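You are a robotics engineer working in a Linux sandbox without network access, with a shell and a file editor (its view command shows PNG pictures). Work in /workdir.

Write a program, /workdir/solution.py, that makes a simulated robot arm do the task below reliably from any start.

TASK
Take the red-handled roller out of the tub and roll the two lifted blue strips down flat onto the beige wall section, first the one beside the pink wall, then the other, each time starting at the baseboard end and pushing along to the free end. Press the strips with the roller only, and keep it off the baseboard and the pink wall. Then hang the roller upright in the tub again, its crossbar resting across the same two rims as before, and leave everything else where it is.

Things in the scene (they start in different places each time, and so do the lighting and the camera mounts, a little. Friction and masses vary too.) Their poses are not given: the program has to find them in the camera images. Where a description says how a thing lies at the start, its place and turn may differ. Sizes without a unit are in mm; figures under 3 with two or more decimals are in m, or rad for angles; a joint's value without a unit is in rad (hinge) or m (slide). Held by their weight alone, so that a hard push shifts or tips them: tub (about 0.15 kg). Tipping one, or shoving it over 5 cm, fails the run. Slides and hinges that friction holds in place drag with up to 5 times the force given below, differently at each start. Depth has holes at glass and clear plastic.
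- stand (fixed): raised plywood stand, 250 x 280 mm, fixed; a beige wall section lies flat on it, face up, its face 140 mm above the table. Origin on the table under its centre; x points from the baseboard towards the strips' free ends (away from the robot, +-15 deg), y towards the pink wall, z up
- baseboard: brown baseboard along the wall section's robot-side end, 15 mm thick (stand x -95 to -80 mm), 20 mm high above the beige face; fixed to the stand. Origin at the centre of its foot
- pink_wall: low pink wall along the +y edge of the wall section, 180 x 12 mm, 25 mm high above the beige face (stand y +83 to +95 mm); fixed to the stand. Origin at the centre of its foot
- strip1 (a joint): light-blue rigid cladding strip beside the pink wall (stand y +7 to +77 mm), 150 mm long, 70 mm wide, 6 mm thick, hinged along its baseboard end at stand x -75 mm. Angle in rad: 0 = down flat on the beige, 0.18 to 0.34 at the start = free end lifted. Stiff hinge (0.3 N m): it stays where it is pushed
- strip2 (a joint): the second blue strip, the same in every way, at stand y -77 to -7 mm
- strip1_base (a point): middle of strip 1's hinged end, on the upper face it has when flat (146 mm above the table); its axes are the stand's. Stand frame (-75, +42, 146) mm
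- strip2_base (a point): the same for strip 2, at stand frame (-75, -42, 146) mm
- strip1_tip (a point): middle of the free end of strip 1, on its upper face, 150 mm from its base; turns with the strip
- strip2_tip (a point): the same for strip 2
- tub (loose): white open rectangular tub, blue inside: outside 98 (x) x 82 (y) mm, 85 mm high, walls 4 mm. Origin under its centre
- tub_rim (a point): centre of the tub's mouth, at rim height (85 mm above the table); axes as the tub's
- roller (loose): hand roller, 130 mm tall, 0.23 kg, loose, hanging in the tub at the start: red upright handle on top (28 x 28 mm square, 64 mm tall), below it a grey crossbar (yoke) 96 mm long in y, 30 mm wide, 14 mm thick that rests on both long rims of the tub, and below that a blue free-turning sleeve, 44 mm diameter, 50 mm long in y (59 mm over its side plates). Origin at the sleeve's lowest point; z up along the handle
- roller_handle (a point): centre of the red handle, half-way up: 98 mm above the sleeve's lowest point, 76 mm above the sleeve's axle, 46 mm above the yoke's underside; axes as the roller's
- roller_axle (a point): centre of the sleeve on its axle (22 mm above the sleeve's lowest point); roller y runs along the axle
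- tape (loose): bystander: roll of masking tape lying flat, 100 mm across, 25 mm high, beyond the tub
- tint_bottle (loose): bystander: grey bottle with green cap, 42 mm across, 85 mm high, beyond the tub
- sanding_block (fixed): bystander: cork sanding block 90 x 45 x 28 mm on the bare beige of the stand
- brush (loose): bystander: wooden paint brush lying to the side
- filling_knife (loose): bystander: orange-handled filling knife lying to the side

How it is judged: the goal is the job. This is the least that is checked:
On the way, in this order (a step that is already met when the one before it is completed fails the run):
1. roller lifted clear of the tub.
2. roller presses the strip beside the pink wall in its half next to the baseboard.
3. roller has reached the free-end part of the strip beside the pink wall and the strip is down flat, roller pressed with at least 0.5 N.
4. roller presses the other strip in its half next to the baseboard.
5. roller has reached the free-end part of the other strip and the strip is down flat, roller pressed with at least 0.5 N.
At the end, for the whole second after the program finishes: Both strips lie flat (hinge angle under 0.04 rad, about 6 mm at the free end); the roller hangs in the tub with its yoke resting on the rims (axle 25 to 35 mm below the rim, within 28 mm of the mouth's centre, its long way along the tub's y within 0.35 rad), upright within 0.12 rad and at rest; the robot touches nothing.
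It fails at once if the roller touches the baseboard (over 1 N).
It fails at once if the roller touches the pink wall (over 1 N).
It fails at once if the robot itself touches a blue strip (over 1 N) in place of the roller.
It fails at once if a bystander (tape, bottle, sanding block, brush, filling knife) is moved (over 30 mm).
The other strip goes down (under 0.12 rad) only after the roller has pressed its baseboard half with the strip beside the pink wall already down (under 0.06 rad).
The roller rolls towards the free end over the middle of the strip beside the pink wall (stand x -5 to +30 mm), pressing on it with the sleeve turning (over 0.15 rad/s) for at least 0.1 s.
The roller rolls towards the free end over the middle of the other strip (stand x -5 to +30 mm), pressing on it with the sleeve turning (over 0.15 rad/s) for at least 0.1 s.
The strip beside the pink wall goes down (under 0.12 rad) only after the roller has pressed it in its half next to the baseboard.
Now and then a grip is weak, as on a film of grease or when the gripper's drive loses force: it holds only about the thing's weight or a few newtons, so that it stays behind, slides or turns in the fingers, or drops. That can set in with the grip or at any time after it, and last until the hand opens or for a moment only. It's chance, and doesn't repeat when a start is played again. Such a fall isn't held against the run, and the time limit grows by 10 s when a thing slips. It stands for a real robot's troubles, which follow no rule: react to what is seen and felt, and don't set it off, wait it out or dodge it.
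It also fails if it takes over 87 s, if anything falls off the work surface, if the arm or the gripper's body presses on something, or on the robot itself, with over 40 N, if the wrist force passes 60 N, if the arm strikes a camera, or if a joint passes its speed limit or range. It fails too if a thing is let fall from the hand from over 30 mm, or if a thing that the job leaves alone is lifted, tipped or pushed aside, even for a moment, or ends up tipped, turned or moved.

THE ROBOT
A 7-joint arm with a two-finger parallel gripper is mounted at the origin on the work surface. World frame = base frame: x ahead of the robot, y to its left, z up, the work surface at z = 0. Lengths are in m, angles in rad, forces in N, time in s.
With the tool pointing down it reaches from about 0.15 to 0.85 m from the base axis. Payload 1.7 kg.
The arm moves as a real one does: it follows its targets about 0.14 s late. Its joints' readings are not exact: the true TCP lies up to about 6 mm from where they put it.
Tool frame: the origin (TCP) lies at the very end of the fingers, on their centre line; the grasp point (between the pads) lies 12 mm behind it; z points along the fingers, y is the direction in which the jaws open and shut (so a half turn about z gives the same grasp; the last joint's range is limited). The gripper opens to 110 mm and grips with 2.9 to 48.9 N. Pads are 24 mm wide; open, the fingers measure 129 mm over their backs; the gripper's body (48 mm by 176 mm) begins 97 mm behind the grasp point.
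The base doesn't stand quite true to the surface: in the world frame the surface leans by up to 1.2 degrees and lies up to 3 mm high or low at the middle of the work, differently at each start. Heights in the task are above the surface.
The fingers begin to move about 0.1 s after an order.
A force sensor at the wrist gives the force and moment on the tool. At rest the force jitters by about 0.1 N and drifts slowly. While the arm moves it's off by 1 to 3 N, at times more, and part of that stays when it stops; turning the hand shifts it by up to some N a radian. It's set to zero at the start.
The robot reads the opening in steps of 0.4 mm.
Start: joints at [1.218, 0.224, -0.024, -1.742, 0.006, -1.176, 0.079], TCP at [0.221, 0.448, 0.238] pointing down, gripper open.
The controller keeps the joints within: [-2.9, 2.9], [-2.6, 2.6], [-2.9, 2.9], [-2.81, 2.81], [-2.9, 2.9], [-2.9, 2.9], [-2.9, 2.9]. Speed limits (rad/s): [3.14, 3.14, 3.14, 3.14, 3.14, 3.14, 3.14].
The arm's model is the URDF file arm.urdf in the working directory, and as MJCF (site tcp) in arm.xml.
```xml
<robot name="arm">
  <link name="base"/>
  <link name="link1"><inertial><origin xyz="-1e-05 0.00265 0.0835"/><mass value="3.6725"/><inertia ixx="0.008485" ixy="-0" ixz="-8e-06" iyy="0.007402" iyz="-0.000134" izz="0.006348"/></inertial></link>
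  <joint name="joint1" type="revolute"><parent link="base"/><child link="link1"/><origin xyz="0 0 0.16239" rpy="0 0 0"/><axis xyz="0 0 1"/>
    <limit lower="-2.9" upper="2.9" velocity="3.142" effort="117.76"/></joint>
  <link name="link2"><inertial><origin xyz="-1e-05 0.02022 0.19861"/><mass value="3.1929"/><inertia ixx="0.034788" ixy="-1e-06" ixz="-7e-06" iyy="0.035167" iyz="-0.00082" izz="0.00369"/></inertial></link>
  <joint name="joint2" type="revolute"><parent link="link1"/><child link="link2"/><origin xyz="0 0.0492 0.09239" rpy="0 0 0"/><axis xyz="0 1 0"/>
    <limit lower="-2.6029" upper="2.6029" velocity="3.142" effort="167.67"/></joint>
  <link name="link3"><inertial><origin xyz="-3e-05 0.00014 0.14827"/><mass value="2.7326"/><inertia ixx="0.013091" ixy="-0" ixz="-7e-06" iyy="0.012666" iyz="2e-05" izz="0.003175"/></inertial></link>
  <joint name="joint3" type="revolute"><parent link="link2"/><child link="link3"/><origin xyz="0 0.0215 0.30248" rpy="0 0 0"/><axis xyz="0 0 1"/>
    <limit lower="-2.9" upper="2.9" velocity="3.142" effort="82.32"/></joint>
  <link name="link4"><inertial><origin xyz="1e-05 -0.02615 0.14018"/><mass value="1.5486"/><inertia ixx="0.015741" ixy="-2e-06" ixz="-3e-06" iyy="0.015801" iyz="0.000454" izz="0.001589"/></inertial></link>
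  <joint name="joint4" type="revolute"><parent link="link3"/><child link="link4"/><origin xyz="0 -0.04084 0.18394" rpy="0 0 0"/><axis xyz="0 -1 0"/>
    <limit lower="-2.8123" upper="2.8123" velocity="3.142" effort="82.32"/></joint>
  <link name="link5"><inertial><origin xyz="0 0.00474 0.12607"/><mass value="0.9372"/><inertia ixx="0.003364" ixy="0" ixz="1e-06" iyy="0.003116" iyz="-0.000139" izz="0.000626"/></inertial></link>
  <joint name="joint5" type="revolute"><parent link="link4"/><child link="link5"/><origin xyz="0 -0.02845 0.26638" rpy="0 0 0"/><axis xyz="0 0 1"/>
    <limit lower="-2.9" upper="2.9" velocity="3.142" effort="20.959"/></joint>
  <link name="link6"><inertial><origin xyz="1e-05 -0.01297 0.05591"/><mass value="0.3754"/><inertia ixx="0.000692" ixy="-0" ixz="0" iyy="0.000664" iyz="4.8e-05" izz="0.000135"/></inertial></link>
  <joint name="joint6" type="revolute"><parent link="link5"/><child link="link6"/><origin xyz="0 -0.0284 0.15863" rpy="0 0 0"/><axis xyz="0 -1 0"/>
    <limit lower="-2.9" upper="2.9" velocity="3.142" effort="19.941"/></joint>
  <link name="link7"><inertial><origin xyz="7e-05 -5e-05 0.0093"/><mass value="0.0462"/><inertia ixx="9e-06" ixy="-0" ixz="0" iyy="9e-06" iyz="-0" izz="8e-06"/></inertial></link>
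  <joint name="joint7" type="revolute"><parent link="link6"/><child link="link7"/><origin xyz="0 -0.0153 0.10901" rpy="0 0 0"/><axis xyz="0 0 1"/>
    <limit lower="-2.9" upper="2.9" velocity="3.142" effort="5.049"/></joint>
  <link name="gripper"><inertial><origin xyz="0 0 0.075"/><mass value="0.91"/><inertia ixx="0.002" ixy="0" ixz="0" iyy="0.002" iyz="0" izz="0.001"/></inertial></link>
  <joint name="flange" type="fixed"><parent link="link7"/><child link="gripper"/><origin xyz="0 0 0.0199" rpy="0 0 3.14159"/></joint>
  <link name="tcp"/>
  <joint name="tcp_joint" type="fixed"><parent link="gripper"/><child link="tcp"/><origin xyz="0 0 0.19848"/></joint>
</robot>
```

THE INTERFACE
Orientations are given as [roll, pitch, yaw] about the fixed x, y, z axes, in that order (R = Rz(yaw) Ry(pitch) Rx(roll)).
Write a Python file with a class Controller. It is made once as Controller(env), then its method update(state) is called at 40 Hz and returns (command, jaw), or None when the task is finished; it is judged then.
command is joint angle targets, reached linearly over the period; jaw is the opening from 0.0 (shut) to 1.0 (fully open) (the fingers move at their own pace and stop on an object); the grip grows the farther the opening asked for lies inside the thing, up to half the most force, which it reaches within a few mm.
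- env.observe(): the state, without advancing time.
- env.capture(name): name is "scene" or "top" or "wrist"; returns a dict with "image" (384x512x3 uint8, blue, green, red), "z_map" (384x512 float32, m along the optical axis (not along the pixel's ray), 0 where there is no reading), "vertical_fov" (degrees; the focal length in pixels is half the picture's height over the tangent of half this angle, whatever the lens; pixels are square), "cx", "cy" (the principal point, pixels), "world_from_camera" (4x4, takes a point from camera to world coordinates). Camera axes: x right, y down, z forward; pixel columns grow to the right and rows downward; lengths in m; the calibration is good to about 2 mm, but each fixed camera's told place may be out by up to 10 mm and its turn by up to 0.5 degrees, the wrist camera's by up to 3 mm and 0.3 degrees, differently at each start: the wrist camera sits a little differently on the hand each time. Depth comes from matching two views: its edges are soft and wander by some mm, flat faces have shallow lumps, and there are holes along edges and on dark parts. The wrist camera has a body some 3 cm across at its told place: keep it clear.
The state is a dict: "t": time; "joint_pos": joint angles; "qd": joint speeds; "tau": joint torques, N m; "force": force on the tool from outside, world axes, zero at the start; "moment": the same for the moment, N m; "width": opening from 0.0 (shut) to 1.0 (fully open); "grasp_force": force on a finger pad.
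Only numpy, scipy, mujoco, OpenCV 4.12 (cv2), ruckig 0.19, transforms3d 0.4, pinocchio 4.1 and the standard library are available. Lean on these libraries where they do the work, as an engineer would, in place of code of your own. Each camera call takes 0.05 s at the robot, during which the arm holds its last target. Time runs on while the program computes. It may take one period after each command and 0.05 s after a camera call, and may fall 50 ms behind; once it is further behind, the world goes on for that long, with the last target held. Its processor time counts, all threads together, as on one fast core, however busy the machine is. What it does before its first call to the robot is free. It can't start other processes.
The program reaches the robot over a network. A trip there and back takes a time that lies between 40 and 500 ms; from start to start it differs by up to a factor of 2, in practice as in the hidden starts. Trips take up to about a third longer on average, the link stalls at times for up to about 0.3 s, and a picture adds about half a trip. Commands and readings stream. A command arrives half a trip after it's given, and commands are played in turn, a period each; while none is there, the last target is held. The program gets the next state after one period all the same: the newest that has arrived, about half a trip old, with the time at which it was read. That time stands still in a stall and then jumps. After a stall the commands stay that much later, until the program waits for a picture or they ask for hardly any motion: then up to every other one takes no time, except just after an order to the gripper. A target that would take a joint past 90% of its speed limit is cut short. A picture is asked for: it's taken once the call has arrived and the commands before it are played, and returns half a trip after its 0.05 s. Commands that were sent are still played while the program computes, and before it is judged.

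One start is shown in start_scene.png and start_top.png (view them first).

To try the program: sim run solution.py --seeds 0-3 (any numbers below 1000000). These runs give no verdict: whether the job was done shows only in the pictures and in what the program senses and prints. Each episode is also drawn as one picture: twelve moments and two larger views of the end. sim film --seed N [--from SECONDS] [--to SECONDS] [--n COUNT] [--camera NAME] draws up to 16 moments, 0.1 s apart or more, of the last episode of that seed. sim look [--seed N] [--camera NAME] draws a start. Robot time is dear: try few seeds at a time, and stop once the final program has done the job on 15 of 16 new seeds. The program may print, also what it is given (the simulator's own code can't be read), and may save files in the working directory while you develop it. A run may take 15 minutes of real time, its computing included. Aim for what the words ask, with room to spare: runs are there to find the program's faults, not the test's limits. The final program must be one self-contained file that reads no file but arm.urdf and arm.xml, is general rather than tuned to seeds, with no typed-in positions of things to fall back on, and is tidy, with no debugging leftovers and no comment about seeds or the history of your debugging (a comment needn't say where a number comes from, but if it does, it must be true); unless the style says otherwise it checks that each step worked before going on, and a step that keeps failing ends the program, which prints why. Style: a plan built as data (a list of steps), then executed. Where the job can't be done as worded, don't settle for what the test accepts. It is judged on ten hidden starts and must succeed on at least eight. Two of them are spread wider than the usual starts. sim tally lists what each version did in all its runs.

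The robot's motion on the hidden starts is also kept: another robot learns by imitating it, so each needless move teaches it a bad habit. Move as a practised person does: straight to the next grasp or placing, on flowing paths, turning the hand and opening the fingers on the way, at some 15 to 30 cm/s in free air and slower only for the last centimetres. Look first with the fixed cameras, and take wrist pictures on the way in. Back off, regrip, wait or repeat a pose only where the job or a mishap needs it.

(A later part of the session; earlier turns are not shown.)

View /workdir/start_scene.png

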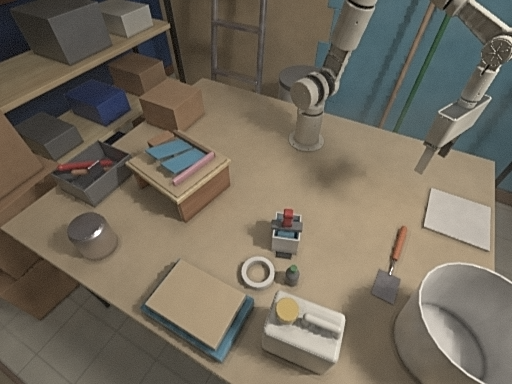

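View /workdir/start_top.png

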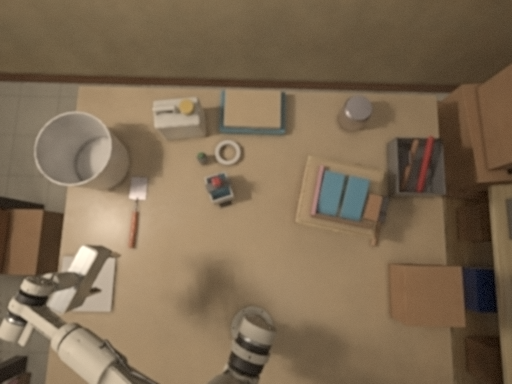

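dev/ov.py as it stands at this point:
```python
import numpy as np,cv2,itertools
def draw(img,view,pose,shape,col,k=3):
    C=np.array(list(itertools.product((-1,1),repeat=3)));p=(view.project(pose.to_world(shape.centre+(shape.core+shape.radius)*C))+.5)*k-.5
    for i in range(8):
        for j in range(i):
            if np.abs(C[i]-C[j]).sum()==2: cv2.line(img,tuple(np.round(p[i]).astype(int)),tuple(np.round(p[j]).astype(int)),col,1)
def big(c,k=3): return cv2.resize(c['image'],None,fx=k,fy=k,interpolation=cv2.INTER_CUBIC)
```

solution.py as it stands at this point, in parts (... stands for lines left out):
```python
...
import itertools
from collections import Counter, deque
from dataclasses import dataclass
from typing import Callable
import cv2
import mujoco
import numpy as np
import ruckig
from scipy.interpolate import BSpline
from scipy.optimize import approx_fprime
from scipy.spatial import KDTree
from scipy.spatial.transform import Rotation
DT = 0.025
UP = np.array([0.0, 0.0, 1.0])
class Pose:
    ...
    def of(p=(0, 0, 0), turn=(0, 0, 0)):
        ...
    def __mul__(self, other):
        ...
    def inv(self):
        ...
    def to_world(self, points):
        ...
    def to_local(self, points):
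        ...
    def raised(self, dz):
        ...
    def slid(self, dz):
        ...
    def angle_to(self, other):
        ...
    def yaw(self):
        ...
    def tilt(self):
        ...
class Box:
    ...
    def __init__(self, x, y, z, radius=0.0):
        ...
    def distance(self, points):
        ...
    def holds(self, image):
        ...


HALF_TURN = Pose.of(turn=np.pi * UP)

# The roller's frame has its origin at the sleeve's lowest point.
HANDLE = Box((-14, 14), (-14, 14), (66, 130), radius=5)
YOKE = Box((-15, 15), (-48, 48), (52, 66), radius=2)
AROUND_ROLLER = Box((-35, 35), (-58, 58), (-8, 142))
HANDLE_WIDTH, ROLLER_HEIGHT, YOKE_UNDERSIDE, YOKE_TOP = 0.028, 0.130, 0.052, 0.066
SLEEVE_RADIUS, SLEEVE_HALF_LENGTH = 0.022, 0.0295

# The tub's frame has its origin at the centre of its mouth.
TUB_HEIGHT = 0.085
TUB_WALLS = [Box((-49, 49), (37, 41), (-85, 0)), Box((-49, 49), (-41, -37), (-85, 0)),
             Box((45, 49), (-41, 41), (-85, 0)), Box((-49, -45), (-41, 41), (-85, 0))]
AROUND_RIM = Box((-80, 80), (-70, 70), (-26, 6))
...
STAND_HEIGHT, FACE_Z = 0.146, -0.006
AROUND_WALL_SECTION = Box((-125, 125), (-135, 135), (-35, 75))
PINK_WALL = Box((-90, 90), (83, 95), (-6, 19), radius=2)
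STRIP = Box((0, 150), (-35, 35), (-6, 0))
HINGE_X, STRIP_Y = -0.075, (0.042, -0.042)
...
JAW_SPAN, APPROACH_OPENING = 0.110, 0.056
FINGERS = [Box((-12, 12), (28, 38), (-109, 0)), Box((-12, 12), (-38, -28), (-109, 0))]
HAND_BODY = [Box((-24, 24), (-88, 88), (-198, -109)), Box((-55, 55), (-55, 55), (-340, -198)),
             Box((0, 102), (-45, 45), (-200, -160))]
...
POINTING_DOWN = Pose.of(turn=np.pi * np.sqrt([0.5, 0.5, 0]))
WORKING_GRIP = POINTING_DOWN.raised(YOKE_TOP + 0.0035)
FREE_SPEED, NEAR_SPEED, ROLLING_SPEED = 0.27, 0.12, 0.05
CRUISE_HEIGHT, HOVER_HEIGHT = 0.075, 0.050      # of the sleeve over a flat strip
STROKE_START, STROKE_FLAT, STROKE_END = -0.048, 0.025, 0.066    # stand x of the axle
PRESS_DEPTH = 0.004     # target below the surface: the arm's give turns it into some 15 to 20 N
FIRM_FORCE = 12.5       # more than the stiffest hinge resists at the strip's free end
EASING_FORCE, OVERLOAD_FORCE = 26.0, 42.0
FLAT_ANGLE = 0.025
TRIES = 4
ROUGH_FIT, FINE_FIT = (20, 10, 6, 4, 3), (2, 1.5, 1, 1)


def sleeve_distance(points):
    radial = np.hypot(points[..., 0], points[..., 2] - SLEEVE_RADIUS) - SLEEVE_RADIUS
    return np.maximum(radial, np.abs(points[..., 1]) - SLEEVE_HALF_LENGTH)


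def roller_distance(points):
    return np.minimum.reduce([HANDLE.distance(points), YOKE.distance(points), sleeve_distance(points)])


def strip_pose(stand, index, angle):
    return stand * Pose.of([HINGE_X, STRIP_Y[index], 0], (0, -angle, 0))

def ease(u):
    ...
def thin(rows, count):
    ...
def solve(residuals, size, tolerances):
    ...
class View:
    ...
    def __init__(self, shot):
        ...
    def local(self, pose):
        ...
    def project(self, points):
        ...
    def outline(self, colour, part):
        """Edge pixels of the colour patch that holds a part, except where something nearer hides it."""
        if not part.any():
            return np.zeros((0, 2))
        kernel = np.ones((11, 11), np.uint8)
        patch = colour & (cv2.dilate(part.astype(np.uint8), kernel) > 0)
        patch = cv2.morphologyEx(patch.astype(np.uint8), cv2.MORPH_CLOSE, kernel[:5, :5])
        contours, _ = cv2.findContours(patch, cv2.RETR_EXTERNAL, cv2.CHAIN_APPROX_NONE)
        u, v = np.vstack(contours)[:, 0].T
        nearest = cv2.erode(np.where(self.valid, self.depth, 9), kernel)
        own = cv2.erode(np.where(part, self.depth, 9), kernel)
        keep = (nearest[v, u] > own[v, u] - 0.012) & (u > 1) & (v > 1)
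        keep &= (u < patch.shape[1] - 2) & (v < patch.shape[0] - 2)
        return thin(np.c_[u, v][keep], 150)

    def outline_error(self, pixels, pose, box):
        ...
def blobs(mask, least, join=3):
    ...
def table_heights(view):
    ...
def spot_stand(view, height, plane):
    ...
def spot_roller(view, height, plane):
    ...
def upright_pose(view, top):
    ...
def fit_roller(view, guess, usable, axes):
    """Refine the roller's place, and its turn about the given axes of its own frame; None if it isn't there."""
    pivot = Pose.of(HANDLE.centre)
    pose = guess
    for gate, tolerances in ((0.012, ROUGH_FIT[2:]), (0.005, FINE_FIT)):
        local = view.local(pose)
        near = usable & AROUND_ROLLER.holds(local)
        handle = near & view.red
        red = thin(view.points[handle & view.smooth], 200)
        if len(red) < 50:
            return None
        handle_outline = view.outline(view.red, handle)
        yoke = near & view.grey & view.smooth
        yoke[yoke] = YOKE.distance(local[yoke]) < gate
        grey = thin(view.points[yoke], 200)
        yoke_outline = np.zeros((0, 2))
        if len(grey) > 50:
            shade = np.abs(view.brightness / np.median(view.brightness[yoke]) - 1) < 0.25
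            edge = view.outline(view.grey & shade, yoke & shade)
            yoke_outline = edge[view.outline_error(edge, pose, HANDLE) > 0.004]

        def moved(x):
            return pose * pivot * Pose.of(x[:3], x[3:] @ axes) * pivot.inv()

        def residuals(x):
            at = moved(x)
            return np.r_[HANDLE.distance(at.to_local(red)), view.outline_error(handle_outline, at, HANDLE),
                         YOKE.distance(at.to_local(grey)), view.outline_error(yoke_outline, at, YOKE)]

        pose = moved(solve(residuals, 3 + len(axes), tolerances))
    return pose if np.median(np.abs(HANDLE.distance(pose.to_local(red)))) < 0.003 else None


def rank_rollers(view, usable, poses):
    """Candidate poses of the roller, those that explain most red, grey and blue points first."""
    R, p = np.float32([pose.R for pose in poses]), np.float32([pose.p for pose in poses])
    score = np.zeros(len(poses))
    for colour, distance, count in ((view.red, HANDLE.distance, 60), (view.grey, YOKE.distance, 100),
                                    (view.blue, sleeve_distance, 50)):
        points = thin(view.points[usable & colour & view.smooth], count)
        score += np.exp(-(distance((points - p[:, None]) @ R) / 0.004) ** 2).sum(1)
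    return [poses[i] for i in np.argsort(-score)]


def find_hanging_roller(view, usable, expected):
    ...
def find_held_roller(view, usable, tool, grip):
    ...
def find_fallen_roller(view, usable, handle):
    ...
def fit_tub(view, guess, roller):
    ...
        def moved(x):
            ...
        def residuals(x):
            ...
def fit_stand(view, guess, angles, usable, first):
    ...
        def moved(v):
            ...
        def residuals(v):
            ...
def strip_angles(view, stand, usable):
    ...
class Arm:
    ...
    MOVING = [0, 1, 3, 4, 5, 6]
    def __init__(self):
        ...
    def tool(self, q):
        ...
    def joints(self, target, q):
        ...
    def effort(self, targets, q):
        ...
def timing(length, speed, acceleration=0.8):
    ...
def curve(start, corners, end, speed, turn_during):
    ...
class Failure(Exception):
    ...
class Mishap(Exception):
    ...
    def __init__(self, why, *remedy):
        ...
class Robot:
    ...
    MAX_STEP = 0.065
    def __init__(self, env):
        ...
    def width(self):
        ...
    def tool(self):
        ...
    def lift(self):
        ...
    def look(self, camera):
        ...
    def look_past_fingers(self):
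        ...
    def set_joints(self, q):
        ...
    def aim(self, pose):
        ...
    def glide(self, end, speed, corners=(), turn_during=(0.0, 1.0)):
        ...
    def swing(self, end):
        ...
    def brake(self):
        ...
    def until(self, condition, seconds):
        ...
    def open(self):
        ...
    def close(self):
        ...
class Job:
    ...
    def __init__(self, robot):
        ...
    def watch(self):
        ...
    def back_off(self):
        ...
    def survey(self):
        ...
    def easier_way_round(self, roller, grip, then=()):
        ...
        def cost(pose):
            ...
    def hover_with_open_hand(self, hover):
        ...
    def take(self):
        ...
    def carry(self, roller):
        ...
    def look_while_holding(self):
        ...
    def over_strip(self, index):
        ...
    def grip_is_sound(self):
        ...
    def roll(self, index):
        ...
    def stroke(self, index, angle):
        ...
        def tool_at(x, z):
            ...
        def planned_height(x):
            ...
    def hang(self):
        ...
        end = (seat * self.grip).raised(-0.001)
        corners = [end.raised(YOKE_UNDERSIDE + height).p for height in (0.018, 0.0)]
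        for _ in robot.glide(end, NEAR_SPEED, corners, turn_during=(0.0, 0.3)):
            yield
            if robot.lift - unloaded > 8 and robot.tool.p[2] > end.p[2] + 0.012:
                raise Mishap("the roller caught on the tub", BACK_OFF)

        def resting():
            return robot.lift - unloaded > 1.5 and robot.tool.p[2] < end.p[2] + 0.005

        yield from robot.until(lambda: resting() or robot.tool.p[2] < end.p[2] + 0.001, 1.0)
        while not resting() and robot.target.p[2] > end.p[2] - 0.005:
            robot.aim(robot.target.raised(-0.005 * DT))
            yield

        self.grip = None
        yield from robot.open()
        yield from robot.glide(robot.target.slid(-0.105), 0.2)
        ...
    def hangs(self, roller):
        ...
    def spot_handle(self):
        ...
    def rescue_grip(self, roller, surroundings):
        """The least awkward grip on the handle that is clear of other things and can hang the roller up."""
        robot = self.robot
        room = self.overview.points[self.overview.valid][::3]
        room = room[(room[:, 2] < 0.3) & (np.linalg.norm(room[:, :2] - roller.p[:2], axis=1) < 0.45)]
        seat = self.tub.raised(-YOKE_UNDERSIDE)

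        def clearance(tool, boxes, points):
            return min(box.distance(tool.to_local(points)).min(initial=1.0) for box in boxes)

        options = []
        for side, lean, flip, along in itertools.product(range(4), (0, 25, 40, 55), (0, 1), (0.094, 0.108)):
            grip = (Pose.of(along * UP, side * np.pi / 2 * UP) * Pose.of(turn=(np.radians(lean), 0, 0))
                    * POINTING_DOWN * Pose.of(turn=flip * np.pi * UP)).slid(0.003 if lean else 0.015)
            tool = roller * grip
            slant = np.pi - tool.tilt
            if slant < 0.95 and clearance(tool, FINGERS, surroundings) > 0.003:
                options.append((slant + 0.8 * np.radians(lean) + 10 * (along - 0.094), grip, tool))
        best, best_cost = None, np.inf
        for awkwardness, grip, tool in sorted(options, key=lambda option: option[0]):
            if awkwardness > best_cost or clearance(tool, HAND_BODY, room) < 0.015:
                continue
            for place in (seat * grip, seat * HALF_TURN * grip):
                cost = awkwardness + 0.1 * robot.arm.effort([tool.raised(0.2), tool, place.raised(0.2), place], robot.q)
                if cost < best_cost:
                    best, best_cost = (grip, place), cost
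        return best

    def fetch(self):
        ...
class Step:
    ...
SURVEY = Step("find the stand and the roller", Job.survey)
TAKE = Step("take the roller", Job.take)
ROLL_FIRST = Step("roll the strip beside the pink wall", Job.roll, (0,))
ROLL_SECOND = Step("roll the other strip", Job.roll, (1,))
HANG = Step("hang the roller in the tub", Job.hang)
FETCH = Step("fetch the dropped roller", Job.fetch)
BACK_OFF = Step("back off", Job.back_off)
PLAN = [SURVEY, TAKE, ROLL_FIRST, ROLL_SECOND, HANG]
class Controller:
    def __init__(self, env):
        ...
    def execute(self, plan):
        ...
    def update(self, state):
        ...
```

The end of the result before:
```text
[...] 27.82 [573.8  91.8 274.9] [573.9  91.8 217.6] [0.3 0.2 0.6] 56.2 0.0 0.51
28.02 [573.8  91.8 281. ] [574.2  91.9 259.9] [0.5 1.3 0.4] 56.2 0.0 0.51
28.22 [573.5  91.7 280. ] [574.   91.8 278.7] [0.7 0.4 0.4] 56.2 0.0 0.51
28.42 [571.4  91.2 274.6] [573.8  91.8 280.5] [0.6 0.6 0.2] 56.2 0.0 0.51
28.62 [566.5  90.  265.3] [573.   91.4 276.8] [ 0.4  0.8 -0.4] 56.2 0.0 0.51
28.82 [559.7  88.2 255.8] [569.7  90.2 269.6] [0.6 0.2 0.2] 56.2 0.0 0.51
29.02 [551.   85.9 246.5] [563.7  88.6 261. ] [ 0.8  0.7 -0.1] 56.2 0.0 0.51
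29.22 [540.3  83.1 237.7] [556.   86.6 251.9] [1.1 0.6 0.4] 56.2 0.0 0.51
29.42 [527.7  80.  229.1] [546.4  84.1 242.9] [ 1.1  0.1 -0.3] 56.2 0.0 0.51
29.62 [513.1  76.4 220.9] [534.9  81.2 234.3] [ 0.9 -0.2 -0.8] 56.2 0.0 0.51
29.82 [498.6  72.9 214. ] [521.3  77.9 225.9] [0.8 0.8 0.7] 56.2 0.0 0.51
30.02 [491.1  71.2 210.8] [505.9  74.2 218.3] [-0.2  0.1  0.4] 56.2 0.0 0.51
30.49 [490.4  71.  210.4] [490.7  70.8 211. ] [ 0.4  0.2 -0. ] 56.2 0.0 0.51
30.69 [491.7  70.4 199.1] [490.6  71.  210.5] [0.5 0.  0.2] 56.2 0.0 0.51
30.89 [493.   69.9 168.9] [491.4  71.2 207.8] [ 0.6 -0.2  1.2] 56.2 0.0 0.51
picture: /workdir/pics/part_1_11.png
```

```bash
cd /workdir; cat > dev/t4.py <<'E'
import pickle,glob,time,sys
sys.path.insert(0,'.')
import solution as S_
from solution import *
from ov import *
np.set_printoptions(precision=3,suppress=True)
def s(p): return None if p is None else (np.round(p.p*1000,1).tolist(),np.degrees(Rotation.from_matrix(p.R).as_euler('xyz')).round(1).tolist())
A=Arm();ims=[]
for f,h,idx in(('15636636',[.522,0,.038],None),('15661754',[.575,.132,.027],None),('15707354',[.455,-.134,.204],None)):
    d=pickle.load(open(f'data/r_{f}.pkl','rb'));sh=d['shots']
    mount=A.tool(sh[0][1]['joint_pos']).inv()*View(sh[0][2]).camera
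    for i in range(3,len(sh)):
        if sh[i][0]=='wrist' and sh[i-1][0]!='wrist':
            c=sh[i][2];v=View(c);tool=v.camera*mount.inv();x,y,z=cv2.split(v.local(tool));us=v.valid&~((abs(x)<.018)&(abs(y)>.026)&(z<.004)|(z<-.09))
            t=time.time();R=find_fallen_roller(v,us,np.array(h));print(s(R),time.time()-t)
            b=big(c,3)
            if R: draw(b,v,R,HANDLE,(0,255,0),3);draw(b,v,R,YOKE,(255,0,255),3)
            ims.append(b[250:900,550:1200])
        if sh[i][0]=='wrist' and sh[i][1]['grasp_force']>5 and A.tool(sh[i][1]['joint_pos']).R[2,2]>-.9 and sh[i-1][1]['grasp_force']>5:
            c=sh[i][2];v=View(c);tool=v.camera*mount.inv();x,y,z=cv2.split(v.local(tool));us=v.valid&~((abs(x)<.018)&(abs(y)>.012)&(z<.004)|(z<-.09))
            g=Pose(np.array([-.0025 if f=='15661754' else .0025,0,.0923]),Rotation.from_euler('xyz',[180,55,0 if f=='15661754' else 180],degrees=True).as_matrix())
            g=min([g,g*HALF_TURN],key=lambda g:(tool*g.inv()).tilt)
            R=find_held_roller(v,us,tool,g);print('held',s(R.inv()*tool));b=big(c,3);draw(b,v,R,HANDLE,(0,255,0),3);draw(b,v,R,YOKE,(255,0,255),3);ims.append(b[400:1050,550:1200])
while len(ims)%4: ims.append(ims[0]*0)
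cv2.imwrite('pics/a.png',np.vstack([np.hstack(ims[i:i+4]) for i in range(0,len(ims),4)]))
E
python dev/t4.py
```

View /workdir/pics/a.png

```text
([522.8, -98.4, 76.7], [117.9, -2.0, -172.0]) 0.4621901512145996
([521.2, -105.1, 80.9], [118.2, -3.0, -173.9]) 0.4128715991973877
None 0.4273648262023926
None 0.4194824695587158
([526.8, 214.7, 22.1], [174.7, -84.8, -56.6]) 0.426926851272583
held ([-4.2, 1.5, 97.9], [180.0, 54.9, -0.0])
([555.3, -152.9, 157.8], [-8.2, 74.3, 165.6]) 0.43840599060058594
held ([-0.3, -1.6, 87.2], [180.0, 54.5, 180.0])
```

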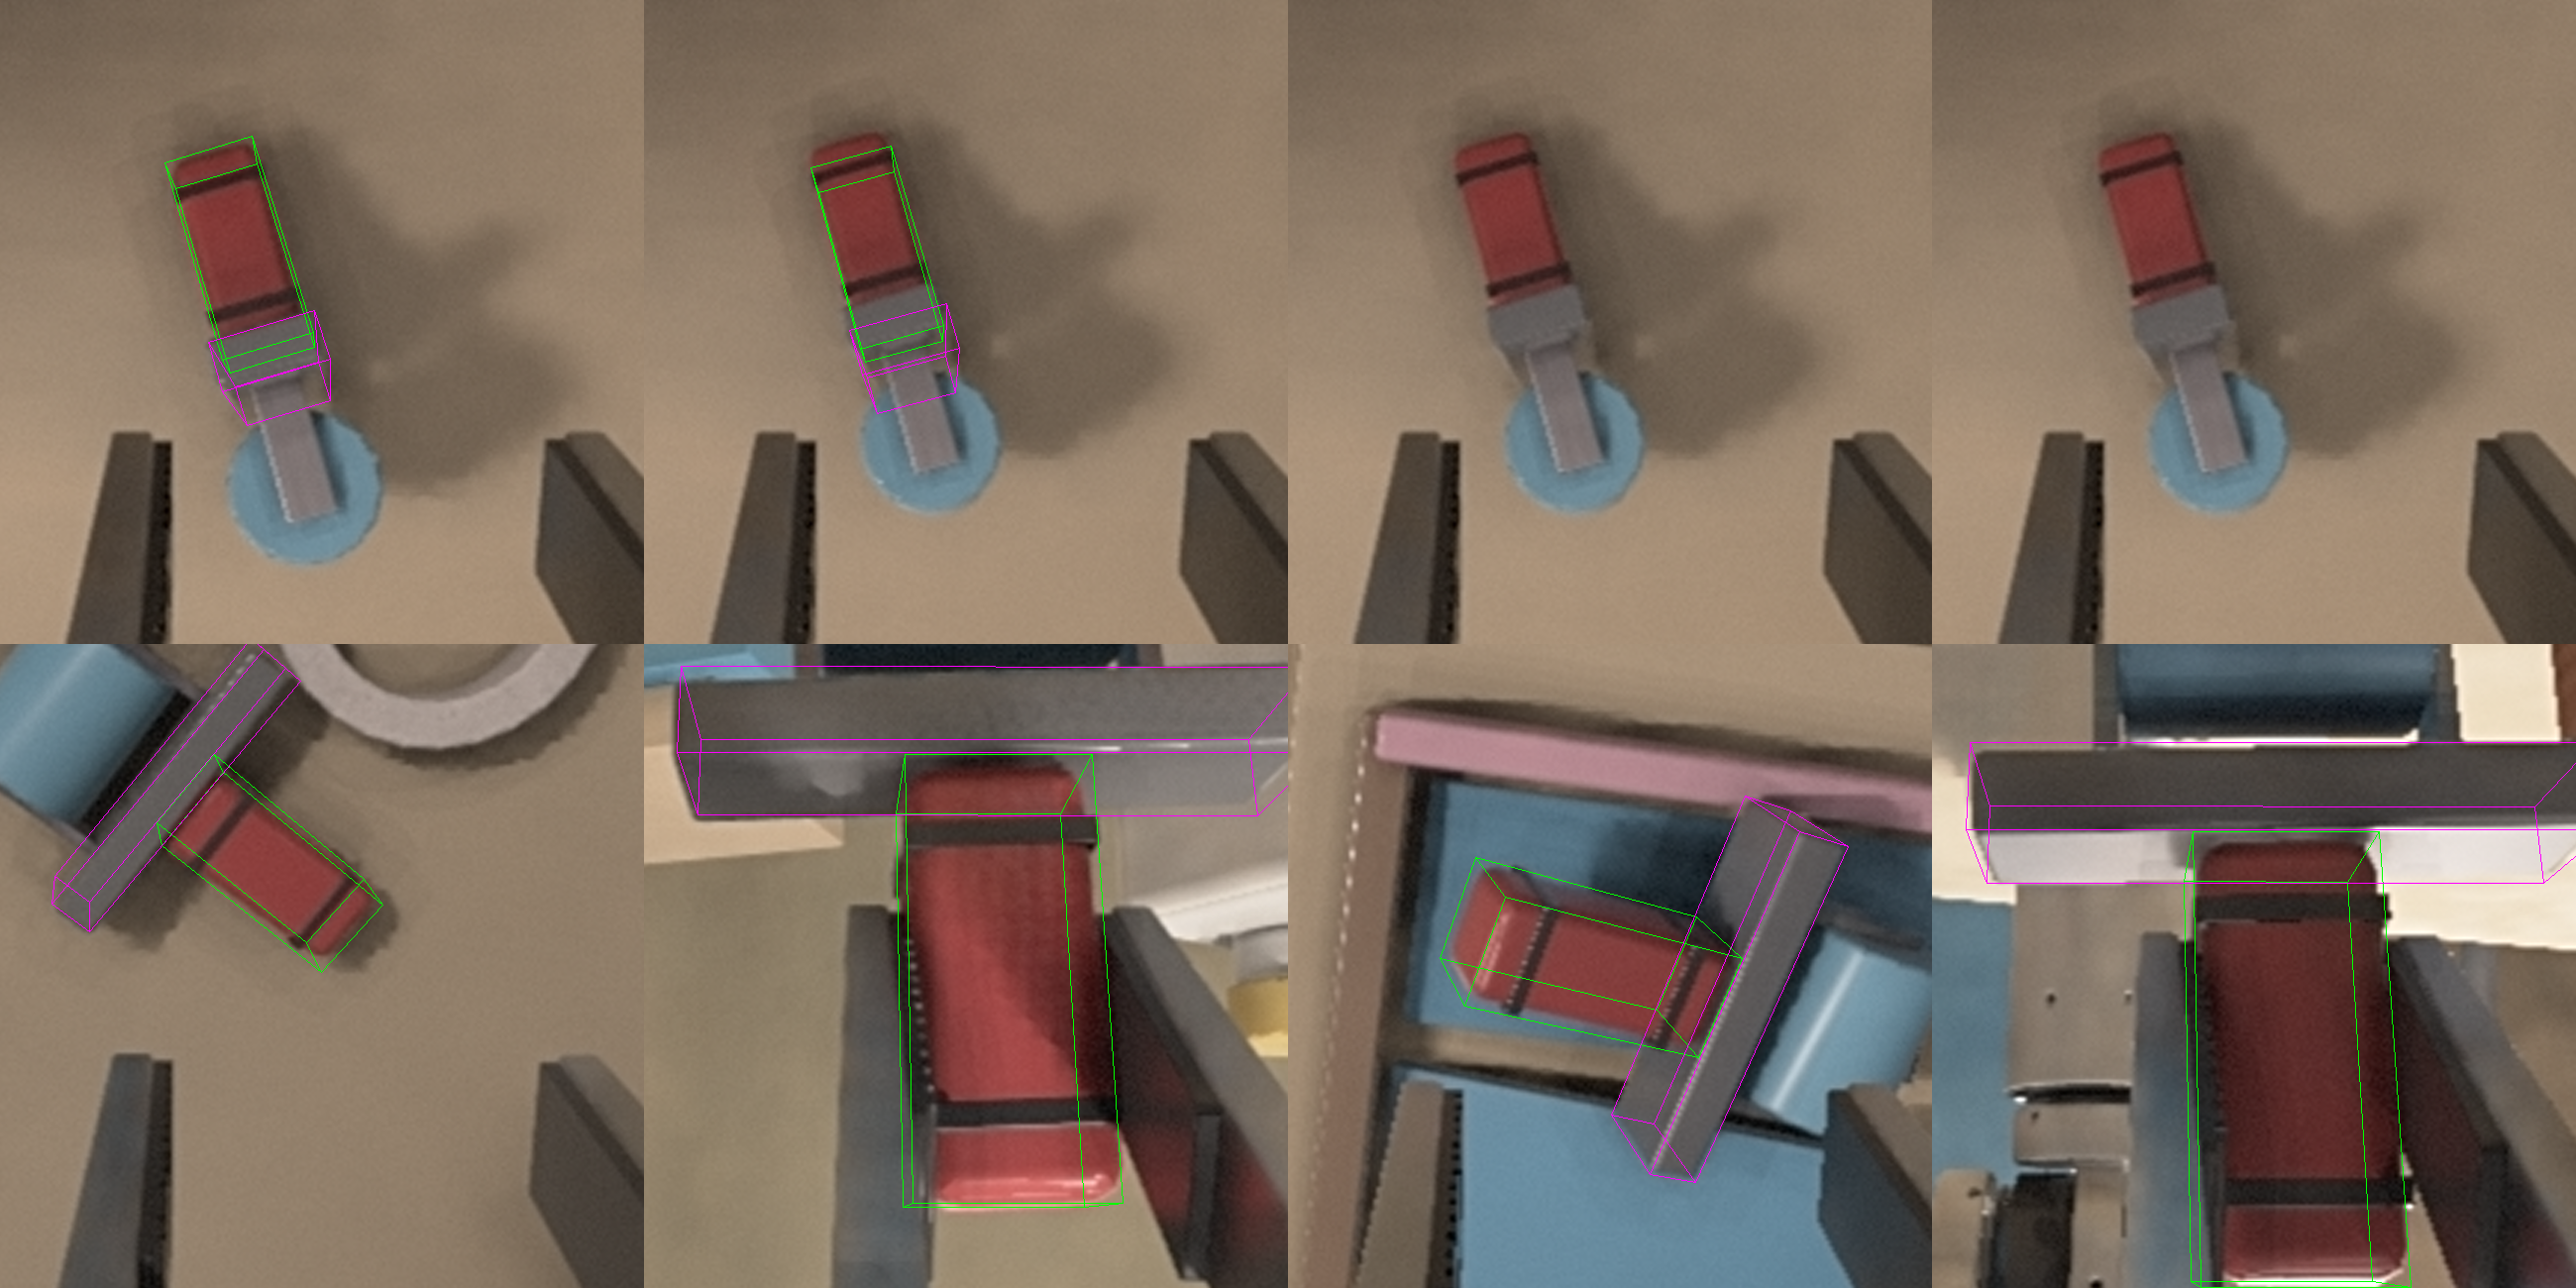

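```bash
cd /workdir; python - <<'E'
s=open('solution.py').read()
def rep(a,b):
    global s
    assert a in s,a
    s=s.replace(a,b)
rep('AROUND_ROLLER = ','SIDE_PLATE = Box((-7, 7), (26, 29.5), (16, 52))\nAROUND_ROLLER = ')
rep('SLEEVE_HALF_LENGTH = 0.022, 0.0295','SLEEVE_HALF_LENGTH = 0.022, 0.025')
rep('''def roller_distance(points):
    return np.minimum.reduce([HANDLE.distance(points), YOKE.distance(points), sleeve_distance(points)])''','''def frame_distance(points):
    """Distance to the roller's grey parts: the yoke and both side plates."""
    return np.minimum(YOKE.distance(points), SIDE_PLATE.distance(np.where([0, 1, 0], np.abs(points), points)))


def roller_distance(points):
    return np.minimum.reduce([HANDLE.distance(points), frame_distance(points), sleeve_distance(points)])''')
rep('cv2.MORPH_CLOSE, kernel[:5, :5])','cv2.MORPH_CLOSE, kernel)')
rep('''        yoke = near & view.grey & view.smooth
        yoke[yoke] = YOKE.distance(local[yoke]) < gate
        grey = thin(view.points[yoke], 200)
        yoke_outline = np.zeros((0, 2))
        if len(grey) > 50:
''','''
        def part(colour, distance):
            mask = near & colour & view.smooth
            mask[mask] = distance(local[mask]) < gate
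            return mask

        grey = thin(view.points[part(view.grey, frame_distance)], 200)
        blue = thin(view.points[part(view.blue, sleeve_distance)], 100 if len(axes) == 3 else 0)
        yoke = part(view.grey, YOKE.distance)
        yoke_outline = np.zeros((0, 2))
        if yoke.sum() > 400:
''')
rep('''YOKE.distance(at.to_local(grey)), view.outline_error(yoke_outline, at, YOKE)]''','''frame_distance(at.to_local(grey)), view.outline_error(yoke_outline, at, YOKE),
                         sleeve_distance(at.to_local(blue))]''')
rep('(view.grey, YOKE.distance, 100)','(view.grey, frame_distance, 100)')
rep('''    """Refine the roller's place, and its turn about the given axes of its own frame; None if it isn't there."""''','''    """Refine the roller's place, and its turn about the given axes of its own frame; None if it isn't there.

    The sleeve, easily confused with the tub's inside, is used only when all three turns are free.
    """''')
rep('''        def resting():
            return robot.lift - unloaded > 1.5 and robot.tool.p[2] < end.p[2] + 0.005

        yield from robot.until(lambda: resting() or robot.tool.p[2] < end.p[2] + 0.001, 1.0)
        while not resting() and robot.target.p[2] > end.p[2] - 0.005:
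''','''        def resting():
            return robot.lift - unloaded > 1.5 and robot.tool.p[2] < end.p[2] + 0.012

        yield from robot.until(lambda: resting() or robot.tool.p[2] < end.p[2] + 0.001, 1.0)
        while robot.lift - unloaded < 1.5 and robot.target.p[2] > end.p[2] - 0.008:
''')
rep('''        room = self.overview.points[self.overview.valid][::3]
        room = room[(room[:, 2] < 0.3) & (np.linalg.norm(room[:, :2] - roller.p[:2], axis=1) < 0.45)]
''','''        room = self.overview.points[::2, ::2][self.overview.smooth[::2, ::2]]
        reach = np.minimum(np.linalg.norm(room - roller.p, axis=1), np.linalg.norm(room - self.tub.p, axis=1))
        room = room[(room[:, 2] < 0.3) & (reach < 0.4)]
''')
rep('(0, 25, 40, 55), (0, 1), (0.094, 0.108)','(0, 25, 40, 55, 70), (0, 1), (0.094, 0.108)')
rep('slant < 0.95 and','slant < 1.15 and')
rep('slant + 0.8 * np.radians(lean) + 10 * (along - 0.094)','slant ** 2 + np.radians(lean) ** 2 + 10 * (along - 0.094)')
rep('''                if cost < best_cost:''','''                if cost < best_cost and clearance(place, HAND_BODY, room) > 0.015:''')
open('solution.py','w').write(s)
E
python dev/t4.py; sed -i 's/\[-3:\]/[:3]/' dev/t3.py; cp pics/a.png pics/b.png;  python dev/t3.py | grep -v '^   '
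```

View /workdir/pics/b.png

```text
([520.2, -98.4, 77.1], [118.1, -1.4, -173.3]) 0.5689423084259033
([519.4, -98.0, 76.6], [118.0, -1.6, -173.7]) 0.5994486808776855
([518.7, -98.1, 76.6], [118.0, -1.6, -174.0]) 0.5549376010894775
([520.4, -98.0, 76.7], [118.0, -1.1, -172.9]) 0.5607955455780029
([523.2, 213.2, 22.0], [177.8, 84.9, 118.0]) 0.580791711807251
held ([-4.3, 1.7, 97.9], [180.0, 54.9, -0.0])
([555.2, -153.2, 157.4], [-7.6, 74.1, 166.2]) 0.6275572776794434
held ([-0.4, -1.8, 87.3], [180.0, 54.4, 180.0])
data/r_15383194.pkl [('wrist', 0.2), ('top', 0.6), ('wrist', 2.8), ('wrist', 7.5), ('wrist', 8.2), ('wrist', 8.7), ('wrist', 9.3)]
([1.6, 1.2, -0.5], [0.1, 0.0, 0.0])
(([493.4, -324.6, 139.3], [0.7, 0.2, -10.9]), array([0.225, 0.179])) 0.1013040542602539
([1.6, 1.5, -0.5], [0.3, 0.0, -0.0])
(([493.4, -324.4, 139.4], [0.7, 0.2, -10.9]), array([0.226, 0.18 ])) 0.08074426651000977
data/r_15391124.pkl [('wrist', 0.2), ('top', 0.5), ('wrist', 4.6), ('wrist', 10.6), ('wrist', 15.5), ('wrist', 21.3), ('wrist', 24.1)]
([1.8, -0.7, -5.3], [-0.7, 0.0, 0.0])
(([539.8, 271.5, 150.9], [0.2, 0.5, -11.4]), array([0.295, 0.294])) 0.09306192398071289
([1.8, -0.4, -5.2], [-0.6, 0.0, -0.0])
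(([541.1, 272.5, 150.4], [0.2, 0.5, -11.8]), array([-0.   ,  0.294])) 0.07134032249450684
data/r_15391140.pkl [('wrist', 0.2), ('top', 0.4), ('wrist', 2.7), ('wrist', 7.1), ('wrist', 12.0), ('wrist', 18.2), ('wrist', 21.1)]
([-0.5, -2.1, -0.4], [-1.4, 0.0, -0.0])
(([451.6, -288.6, 147.3], [-0.1, 1.5, 10.5]), array([0.31 , 0.266])) 0.09983134269714355
([-0.4, 0.4, -0.8], [-0.2, 0.0, 0.0])
(([453.7, -287.9, 146.9], [-0.2, 1.5, 10.1]), array([0.001, 0.268])) 0.08629631996154785
```

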